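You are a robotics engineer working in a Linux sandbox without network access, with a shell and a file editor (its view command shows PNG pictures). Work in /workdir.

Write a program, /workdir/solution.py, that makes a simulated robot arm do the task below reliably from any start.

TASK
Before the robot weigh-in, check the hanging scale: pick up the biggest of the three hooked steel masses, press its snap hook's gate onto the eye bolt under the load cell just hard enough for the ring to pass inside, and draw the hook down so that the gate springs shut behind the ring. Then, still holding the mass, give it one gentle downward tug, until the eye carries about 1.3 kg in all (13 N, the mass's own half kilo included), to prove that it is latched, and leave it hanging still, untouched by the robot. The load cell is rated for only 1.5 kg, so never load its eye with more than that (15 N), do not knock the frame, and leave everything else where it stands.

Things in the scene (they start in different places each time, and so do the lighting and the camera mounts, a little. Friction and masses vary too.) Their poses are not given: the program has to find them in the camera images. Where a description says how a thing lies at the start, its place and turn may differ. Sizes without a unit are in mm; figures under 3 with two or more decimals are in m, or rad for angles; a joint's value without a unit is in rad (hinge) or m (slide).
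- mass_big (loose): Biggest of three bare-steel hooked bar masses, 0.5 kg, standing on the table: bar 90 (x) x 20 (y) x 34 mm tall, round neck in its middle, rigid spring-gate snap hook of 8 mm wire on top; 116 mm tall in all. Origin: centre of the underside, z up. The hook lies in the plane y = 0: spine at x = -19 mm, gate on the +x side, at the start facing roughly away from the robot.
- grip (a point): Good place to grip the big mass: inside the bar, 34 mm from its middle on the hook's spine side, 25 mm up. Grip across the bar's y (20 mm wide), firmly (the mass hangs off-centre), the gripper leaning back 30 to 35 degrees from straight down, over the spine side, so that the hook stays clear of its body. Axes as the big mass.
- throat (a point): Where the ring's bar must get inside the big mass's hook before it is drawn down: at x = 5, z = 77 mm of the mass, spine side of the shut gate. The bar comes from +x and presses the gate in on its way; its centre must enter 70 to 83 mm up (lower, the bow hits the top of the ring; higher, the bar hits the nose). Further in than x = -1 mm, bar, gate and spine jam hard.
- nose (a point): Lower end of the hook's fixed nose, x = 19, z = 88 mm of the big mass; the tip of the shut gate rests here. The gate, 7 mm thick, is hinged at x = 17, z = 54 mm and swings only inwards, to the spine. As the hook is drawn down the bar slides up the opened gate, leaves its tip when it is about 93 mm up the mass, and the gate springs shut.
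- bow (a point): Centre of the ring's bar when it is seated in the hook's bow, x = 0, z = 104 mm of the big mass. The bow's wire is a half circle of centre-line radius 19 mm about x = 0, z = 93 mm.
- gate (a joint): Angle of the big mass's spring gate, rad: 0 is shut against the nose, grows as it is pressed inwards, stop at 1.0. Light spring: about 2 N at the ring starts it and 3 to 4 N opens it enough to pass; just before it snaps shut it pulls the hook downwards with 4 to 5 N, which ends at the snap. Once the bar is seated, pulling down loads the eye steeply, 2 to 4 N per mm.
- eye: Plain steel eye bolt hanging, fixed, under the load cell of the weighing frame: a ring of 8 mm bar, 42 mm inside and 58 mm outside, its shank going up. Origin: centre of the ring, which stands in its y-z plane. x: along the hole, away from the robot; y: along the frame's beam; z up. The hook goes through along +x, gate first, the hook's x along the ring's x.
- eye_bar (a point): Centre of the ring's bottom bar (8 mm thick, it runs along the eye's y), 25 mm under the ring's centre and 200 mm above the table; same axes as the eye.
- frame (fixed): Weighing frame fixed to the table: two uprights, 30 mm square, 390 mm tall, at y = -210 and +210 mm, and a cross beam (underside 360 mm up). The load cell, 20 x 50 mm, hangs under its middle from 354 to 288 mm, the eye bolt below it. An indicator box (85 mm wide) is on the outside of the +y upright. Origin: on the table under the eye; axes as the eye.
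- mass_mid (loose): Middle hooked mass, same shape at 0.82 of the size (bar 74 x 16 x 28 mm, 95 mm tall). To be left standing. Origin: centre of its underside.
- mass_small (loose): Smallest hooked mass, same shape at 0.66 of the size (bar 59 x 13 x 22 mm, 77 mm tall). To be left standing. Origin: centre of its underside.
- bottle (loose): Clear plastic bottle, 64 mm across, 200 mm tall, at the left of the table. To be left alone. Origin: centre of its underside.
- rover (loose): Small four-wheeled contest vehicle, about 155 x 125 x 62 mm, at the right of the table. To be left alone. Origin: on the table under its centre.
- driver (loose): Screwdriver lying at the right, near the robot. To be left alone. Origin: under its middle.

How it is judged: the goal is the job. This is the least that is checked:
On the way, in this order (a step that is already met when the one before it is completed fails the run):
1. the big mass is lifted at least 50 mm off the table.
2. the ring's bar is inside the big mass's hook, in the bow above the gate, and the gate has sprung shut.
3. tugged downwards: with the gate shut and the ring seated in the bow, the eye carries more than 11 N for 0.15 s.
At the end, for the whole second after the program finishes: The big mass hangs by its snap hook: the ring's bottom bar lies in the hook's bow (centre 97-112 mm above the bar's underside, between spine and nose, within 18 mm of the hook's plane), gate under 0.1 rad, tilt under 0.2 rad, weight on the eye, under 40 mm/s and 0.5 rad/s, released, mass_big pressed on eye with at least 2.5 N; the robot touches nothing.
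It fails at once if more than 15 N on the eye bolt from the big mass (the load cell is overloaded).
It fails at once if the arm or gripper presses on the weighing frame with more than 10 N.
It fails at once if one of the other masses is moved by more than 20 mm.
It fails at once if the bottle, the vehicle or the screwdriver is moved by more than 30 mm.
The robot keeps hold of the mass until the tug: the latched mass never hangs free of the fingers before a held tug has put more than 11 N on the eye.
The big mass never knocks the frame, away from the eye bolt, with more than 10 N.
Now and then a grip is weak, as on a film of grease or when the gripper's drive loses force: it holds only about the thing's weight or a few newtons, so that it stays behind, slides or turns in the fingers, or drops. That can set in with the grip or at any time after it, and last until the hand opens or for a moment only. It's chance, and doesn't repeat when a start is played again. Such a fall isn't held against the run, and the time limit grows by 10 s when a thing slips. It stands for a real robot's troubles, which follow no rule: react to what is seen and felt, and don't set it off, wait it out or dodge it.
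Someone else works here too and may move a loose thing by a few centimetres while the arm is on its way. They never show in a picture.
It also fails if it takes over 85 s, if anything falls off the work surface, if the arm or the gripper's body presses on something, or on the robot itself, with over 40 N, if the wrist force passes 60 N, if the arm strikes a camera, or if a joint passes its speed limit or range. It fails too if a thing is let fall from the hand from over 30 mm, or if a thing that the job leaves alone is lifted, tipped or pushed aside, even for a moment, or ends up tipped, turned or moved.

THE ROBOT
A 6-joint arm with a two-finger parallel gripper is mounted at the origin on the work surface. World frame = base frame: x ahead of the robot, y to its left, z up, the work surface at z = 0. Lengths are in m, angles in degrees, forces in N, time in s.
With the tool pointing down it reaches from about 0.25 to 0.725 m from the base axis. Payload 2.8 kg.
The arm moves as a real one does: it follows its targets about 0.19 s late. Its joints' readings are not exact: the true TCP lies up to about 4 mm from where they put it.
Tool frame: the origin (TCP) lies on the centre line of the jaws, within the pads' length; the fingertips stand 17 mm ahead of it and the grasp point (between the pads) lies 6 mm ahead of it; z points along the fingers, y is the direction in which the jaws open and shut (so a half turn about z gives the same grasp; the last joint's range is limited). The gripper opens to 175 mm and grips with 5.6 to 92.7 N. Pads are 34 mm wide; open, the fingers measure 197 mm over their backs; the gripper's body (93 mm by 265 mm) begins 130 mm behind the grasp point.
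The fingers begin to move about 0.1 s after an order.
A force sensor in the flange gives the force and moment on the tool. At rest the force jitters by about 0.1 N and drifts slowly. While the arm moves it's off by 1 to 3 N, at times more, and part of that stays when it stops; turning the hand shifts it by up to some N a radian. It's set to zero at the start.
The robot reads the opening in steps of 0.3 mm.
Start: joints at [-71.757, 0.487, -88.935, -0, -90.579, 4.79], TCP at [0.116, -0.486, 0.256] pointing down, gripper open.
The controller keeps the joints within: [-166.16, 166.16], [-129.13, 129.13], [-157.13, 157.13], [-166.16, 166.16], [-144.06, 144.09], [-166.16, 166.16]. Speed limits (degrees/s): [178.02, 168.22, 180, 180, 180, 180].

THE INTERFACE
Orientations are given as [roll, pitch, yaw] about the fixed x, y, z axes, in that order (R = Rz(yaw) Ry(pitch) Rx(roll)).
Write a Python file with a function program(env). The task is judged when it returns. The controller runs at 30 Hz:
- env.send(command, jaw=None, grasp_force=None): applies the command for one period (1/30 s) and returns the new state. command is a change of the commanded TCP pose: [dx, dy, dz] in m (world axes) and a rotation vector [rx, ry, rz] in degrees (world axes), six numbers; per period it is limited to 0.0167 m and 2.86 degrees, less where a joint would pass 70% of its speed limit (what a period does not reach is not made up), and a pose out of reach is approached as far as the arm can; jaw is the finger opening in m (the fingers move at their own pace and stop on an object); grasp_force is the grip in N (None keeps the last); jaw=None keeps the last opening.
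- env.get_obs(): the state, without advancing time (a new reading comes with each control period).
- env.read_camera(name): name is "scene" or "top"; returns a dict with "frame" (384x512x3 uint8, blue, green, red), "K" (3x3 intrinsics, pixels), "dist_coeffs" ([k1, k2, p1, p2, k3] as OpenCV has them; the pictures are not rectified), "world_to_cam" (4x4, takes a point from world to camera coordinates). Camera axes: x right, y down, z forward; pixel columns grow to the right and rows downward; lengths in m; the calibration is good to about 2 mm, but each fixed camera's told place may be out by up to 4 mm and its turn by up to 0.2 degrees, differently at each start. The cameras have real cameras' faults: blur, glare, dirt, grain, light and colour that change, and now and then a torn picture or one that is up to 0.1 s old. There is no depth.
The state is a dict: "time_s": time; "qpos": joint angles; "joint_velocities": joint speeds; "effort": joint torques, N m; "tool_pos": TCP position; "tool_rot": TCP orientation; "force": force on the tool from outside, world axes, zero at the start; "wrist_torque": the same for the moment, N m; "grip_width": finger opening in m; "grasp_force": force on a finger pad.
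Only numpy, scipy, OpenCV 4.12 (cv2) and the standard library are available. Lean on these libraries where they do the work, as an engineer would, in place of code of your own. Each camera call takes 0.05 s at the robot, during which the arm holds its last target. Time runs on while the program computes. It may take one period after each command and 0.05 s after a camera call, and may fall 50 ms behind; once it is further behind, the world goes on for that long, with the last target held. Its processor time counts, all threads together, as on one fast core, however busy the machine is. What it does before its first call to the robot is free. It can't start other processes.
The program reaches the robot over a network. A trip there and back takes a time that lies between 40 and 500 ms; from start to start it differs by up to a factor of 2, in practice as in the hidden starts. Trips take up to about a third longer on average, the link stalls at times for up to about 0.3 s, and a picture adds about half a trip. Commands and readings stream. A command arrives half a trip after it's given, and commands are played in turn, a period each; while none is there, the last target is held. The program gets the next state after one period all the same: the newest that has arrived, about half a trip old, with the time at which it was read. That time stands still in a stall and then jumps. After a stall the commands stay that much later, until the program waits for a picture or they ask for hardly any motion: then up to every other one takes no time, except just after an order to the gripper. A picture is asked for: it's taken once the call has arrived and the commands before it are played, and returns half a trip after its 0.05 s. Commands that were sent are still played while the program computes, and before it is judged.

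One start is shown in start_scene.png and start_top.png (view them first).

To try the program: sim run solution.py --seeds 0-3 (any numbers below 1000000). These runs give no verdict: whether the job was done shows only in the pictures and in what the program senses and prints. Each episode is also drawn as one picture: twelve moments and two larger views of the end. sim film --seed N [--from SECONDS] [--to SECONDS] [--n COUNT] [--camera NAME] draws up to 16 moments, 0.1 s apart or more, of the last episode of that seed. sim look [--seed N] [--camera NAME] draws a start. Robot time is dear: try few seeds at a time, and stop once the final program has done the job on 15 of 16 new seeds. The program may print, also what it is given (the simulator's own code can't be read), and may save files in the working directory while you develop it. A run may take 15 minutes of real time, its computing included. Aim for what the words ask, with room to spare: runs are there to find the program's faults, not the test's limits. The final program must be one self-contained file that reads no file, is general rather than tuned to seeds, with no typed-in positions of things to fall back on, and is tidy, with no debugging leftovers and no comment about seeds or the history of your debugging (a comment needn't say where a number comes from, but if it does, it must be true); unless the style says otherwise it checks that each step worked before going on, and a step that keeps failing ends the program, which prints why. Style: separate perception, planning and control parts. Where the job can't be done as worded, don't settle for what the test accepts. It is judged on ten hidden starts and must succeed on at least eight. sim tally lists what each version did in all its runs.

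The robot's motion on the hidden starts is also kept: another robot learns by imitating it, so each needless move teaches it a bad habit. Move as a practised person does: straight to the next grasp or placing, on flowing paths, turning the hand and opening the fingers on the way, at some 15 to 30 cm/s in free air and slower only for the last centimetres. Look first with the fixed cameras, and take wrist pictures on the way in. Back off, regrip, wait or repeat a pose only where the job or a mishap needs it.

View /workdir/start_scene.png

View /workdir/start_top.png

```bash
cd /workdir; ls -la; sim --help; sim run --help; sim look --help; sim film --help; python3 -c "import numpy,scipy,cv2;print(numpy.__version__,scipy.__version__,cv2.__version__)"; nproc
```

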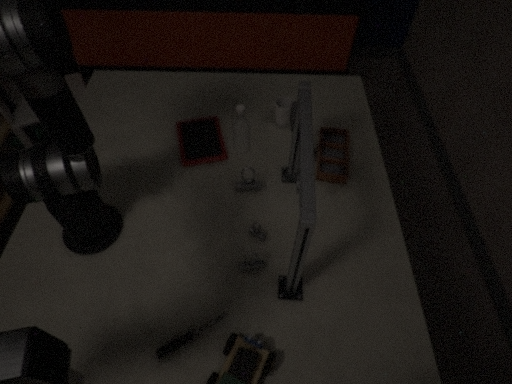

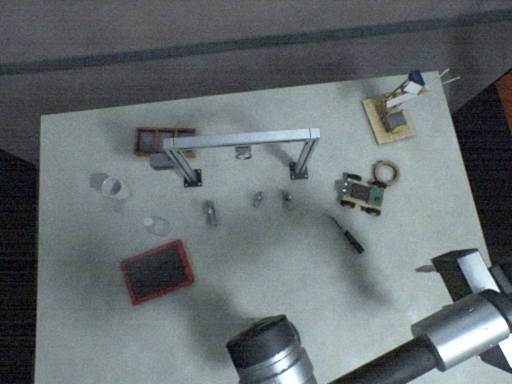

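```text
total 592
drwxr-xr-x  3 agent agent   4096 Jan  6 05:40 .
drwxr-xr-x 23 root  root    4096 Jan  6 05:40 ..
drwxr-xr-x  2 agent agent   4096 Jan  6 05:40 pics
-rw-r--r--  1 agent agent 302511 Jan  1  1970 start_scene.png
-rw-r--r--  1 agent agent 289836 Jan  1  1970 start_top.png
usage: sim [-h] {run,look,film,tally} ...

positional arguments:
  {run,look,film,tally}

options:
  -h, --help            show this help message and exit
usage: sim run [-h] [--seeds SEEDS] [--film] program

positional arguments:
  program

options:
  -h, --help     show this help message and exit
  --seeds SEEDS
  --film
usage: sim look [-h] [--seed SEED] [--camera CAMERA]

options:
  -h, --help       show this help message and exit
  --seed SEED
  --camera CAMERA
usage: sim film [-h] [--seed SEED] [--from START] [--to STOP] [--n N]
                [--camera CAMERA]

options:
  -h, --help       show this help message and exit
  --seed SEED
  --from START
  --to STOP
  --n N
  --camera CAMERA
2.3.5 1.16.1 4.12.0
4
```

```bash
cd /workdir; cat > cap.py <<'E'
import numpy as np, pickle, time, os
def program(env):
    o=env.get_obs(); print(o)
    d={'obs':o,'scene':[],'top':[]}
    for i in range(6):
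        for n in('scene','top'):
            d[n].append(env.read_camera(n))
        print(env.get_obs()['time_s'])
    for n in('scene','top'):
        c=d[n][0]; print(c['K'],c['dist_coeffs'],c['world_to_cam'],np.linalg.inv(c['world_to_cam'])[:3,3], c.keys())
    k=len([f for f in os.listdir('data') if f.startswith('cap')])
    pickle.dump(d,open('data/cap_%d.pkl'%k,'wb'))
E
mkdir -p data; time sim run cap.py --seeds 0-3; ls data pics; sim look --seed 1; ls pics
```

```text
seed 0: ran (3.17 s)
  peaks (forces smoothed over 0.04 s; joint_speed as a share of its limit): {'wrist_N': 0.04, 'joint_speed': 0.0}
  printed:
    {'time_s': 0.0, 'qpos': array([-7.17573343e+01,  5.11525011e-01, -8.89801686e+01,  6.52127905e-03,
           -9.05787683e+01,  4.78963303e+00]), 'joint_velocities': array([ 0.05291758, -0.03770443, -0.1221358 , -0.05497399, -0.07937392,
           -0.01200114]), 'effort': array([ 9.44689824e-03, -2.60485053e+01,  2.56428511e+01, -1.23018315e+00,
           -1.95654494e-02,  4.88723716e-03]), 'tool_pos': array([ 0.11625358, -0.48596066,  0.25490452]), 'tool_rot': array([-1.79999385e+02,  7.07602606e-02, -7.65469050e+01]), 'force': array([0., 0., 0.]), 'wrist_torque': array([-8.22843576e-05, -1.15776720e-03,  7.00345420e-04]), 'grasp_force': 0.0, 'grip_width': 0.1749}
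    0.2667
    0.6
    0.9667
    1.2583
    1.55
    1.8333
    [[343.84   0.   256.3 ]
     [  0.   343.68 191.82]
     [  0.     0.     1.  ]] [-0.028   0.0185  0.      0.      0.    ] [[ 0.99969615  0.02460822 -0.001432   -0.51116089]
     [ 0.01934171 -0.81910922 -0.57331141  0.08530088]
     [-0.01528114  0.57310951 -0.8193363   1.11691975]
     [ 0.          0.          0.          1.        ]] [ 0.52642351 -0.55766784  0.96330488] dict_keys(['frame', 'K', 'dist_coeffs', 'world_to_cam'])
    [[338.624   0.    255.5  ]
     [  0.    338.624 191.5  ]
     [  0.      0.      1.   ]] [-0.05  0.06  0.    0.    0.  ] [[-0.02285652 -0.99973642 -0.00216192  0.0170496 ]
     [-0.97433384  0.02276005 -0.22395435  0.54209052]
     [ 0.22394453 -0.00301238 -0.97459724  1.16934165]
     [ 0.          0.          0.          1.        ]] [0.26669917 0.00822961 1.26107753] dict_keys(['frame', 'K', 'dist_coeffs', 'world_to_cam'])
seed 1: ran (2.72 s)
  peaks (forces smoothed over 0.04 s; joint_speed as a share of its limit): {'wrist_N': 0.04, 'joint_speed': 0.0}
  printed:
    {'time_s': 0.0, 'qpos': array([-7.17571971e+01,  5.11650683e-01, -8.89803598e+01,  6.38478222e-03,
           -9.05787295e+01,  4.78999574e+00]), 'joint_velocities': array([-0.01875021,  0.01281636, -0.1068503 , -0.01615429,  0.12005516,
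            0.07842715]), 'effort': array([ 1.21178313e-02, -2.60646564e+01,  2.56489471e+01, -1.22835401e+00,
           -5.95496913e-03,  1.14302926e-02]), 'tool_pos': array([ 0.11625352, -0.48595963,  0.2549019 ]), 'tool_rot': array([-1.79999545e+02,  7.10260687e-02, -7.65471320e+01]), 'force': array([0., 0., 0.]), 'wrist_torque': array([0.01341918, 0.0089456 , 0.00505649]), 'grasp_force': 0.0, 'grip_width': 0.1749}
    0.2083
    0.45
    0.6833
    0.9083
    1.15
    1.4
    [[343.84   0.   256.3 ]
     [  0.   343.68 191.82]
     [  0.     0.     1.  ]] [-0.028   0.0185  0.      0.      0.    ] [[ 0.99931597  0.03666145  0.00485178 -0.51123576]
     [ 0.03197255 -0.79057644 -0.61152812  0.09162935]
     [-0.0185838   0.61126494 -0.79120782  1.09747575]
     [ 0.          0.          0.          1.        ]] [ 0.52835171 -0.5796658   0.92684573] dict_keys(['frame', 'K', 'dist_coeffs', 'world_to_cam'])
    [[338.624   0.    255.5  ]
     [  0.    338.624 191.5  ]
     [  0.      0.      1.   ]] [-0.05  0.06  0.    0.    0.  ] [[-3.87504232e-02 -9.99211691e-01 -8.62567075e-03  3.88581394e-02]
     [-9.72108306e-01  3.96947135e-02 -2.31148809e-01  5.40662401e-01]
     [ 2.31308986e-01 -5.72028017e-04 -9.72880170e-01  1.19070807e+00]
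     [ 0.00000000e+00  0.00000000e+00  0.00000000e+00  1.00000000e+00]] [0.2516667  0.01804719 1.28372492] dict_keys(['frame', 'K', 'dist_coeffs', 'world_to_cam'])
seed 2: ran (2.88 s)
  peaks (forces smoothed over 0.04 s; joint_speed as a share of its limit): {'wrist_N': 0.04, 'joint_speed': 0.0}
  printed:
    {'time_s': 0.0, 'qpos': array([-7.17570126e+01,  5.11655377e-01, -8.89802716e+01,  6.50849141e-03,
           -9.05788787e+01,  4.79010576e+00]), 'joint_velocities': array([-0.03167417, -0.05188968,  0.0475542 ,  0.02555167,  0.06983803,
           -0.08820634]), 'effort': array([ 9.49114503e-03, -2.60755134e+01,  2.56423698e+01, -1.23042868e+00,
           -1.84478464e-02, -8.91165067e-03]), 'tool_pos': array([ 0.11625575, -0.48595859,  0.25490251]), 'tool_rot': array([-1.79999427e+02,  7.11018609e-02, -7.65470562e+01]), 'force': array([0., 0., 0.]), 'wrist_torque': array([-0.000206  ,  0.00194951,  0.00147012]), 'grasp_force': 0.0, 'grip_width': 0.1749}
    0.3333
    0.575
    0.825
    1.0667
    1.3
    1.55
    [[343.84   0.   256.3 ]
     [  0.   343.68 191.82]
     [  0.     0.     1.  ]] [-0.028   0.0185  0.      0.      0.    ] [[ 0.99977712  0.01379235 -0.01598364 -0.52342074]
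     [ 0.00231884 -0.82425691 -0.56621125  0.08131732]
     [-0.02098401  0.56604799 -0.82410518  1.10832995]
     [ 0.          0.          0.          1.        ]] [ 0.54637273 -0.55312238  0.95105706] dict_keys(['frame', 'K', 'dist_coeffs', 'world_to_cam'])
    [[338.624   0.    255.5  ]
     [  0.    338.624 191.5  ]
     [  0.      0.      1.   ]] [-0.05  0.06  0.    0.    0.  ] [[-0.09658686 -0.99531951  0.0031698   0.05695403]
     [-0.96931875  0.09333953 -0.2273959   0.5425811 ]
     [ 0.22603571 -0.025036   -0.97379724  1.19490957]
     [ 0.          0.          0.          1.        ]] [0.26134282 0.03595895 1.28679982] dict_keys(['frame', 'K', 'dist_coeffs', 'world_to_cam'])
seed 3: ran (2.89 s)
  peaks (forces smoothed over 0.04 s; joint_speed as a share of its limit): {'wrist_N': 0.04, 'joint_speed': 0.0}
  printed:
    {'time_s': 0.0, 'qpos': array([-7.17571456e+01,  5.11630703e-01, -8.89804086e+01,  6.49290767e-03,
           -9.05785450e+01,  4.78992349e+00]), 'joint_velocities': array([-0.0487417 ,  0.04632867, -0.00700869,  0.04618178, -0.01343271,
           -0.06386861]), 'effort': array([-8.17569594e-04, -2.60937541e+01,  2.56395950e+01, -1.21661050e+00,
           -1.26357014e-02, -1.80576737e-03]), 'tool_pos': array([ 0.11625495, -0.48596019,  0.25490155]), 'tool_rot': array([-1.79999424e+02,  7.08798672e-02, -7.65470071e+01]), 'force': array([0., 0., 0.]), 'wrist_torque': array([-0.01056418,  0.00165464,  0.00805334]), 'grasp_force': 0.0, 'grip_width': 0.1749}
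    0.2417
    0.5
    0.7583
    1.0083
    1.2833
    1.5583
    [[343.84   0.   256.3 ]
     [  0.   343.68 191.82]
     [  0.     0.     1.  ]] [-0.028   0.0185  0.      0.      0.    ] [[ 0.99931735  0.03687177 -0.00230471 -0.52139869]
     [ 0.02880869 -0.81680354 -0.57619618  0.06817413]
     [-0.02312787  0.57573644 -0.81730818  1.11843635]
     [ 0.          0.          0.          1.        ]] [ 0.54494579 -0.5690148   0.95218717] dict_keys(['frame', 'K', 'dist_coeffs', 'world_to_cam'])
    [[338.624   0.    255.5  ]
     [  0.    338.624 191.5  ]
     [  0.      0.      1.   ]] [-0.05  0.06  0.    0.    0.  ] [[ 0.02290316 -0.99971402 -0.00687955  0.02160319]
     [-0.9800899  -0.02109495 -0.19743048  0.52385593]
     [ 0.19722889  0.01126436 -0.98029275  1.20837201]
     [ 0.          0.          0.          1.        ]] [0.27460525 0.01903619 1.28813207] dict_keys(['frame', 'K', 'dist_coeffs', 'world_to_cam'])
4 run
data:
cap_0.pkl
cap_1.pkl
cap_2.pkl
cap_3.pkl

pics:
picture: /workdir/pics/look_1.png
look_1.png

real	0m6.758s
user	0m0.027s
sys	0m0.000s
```

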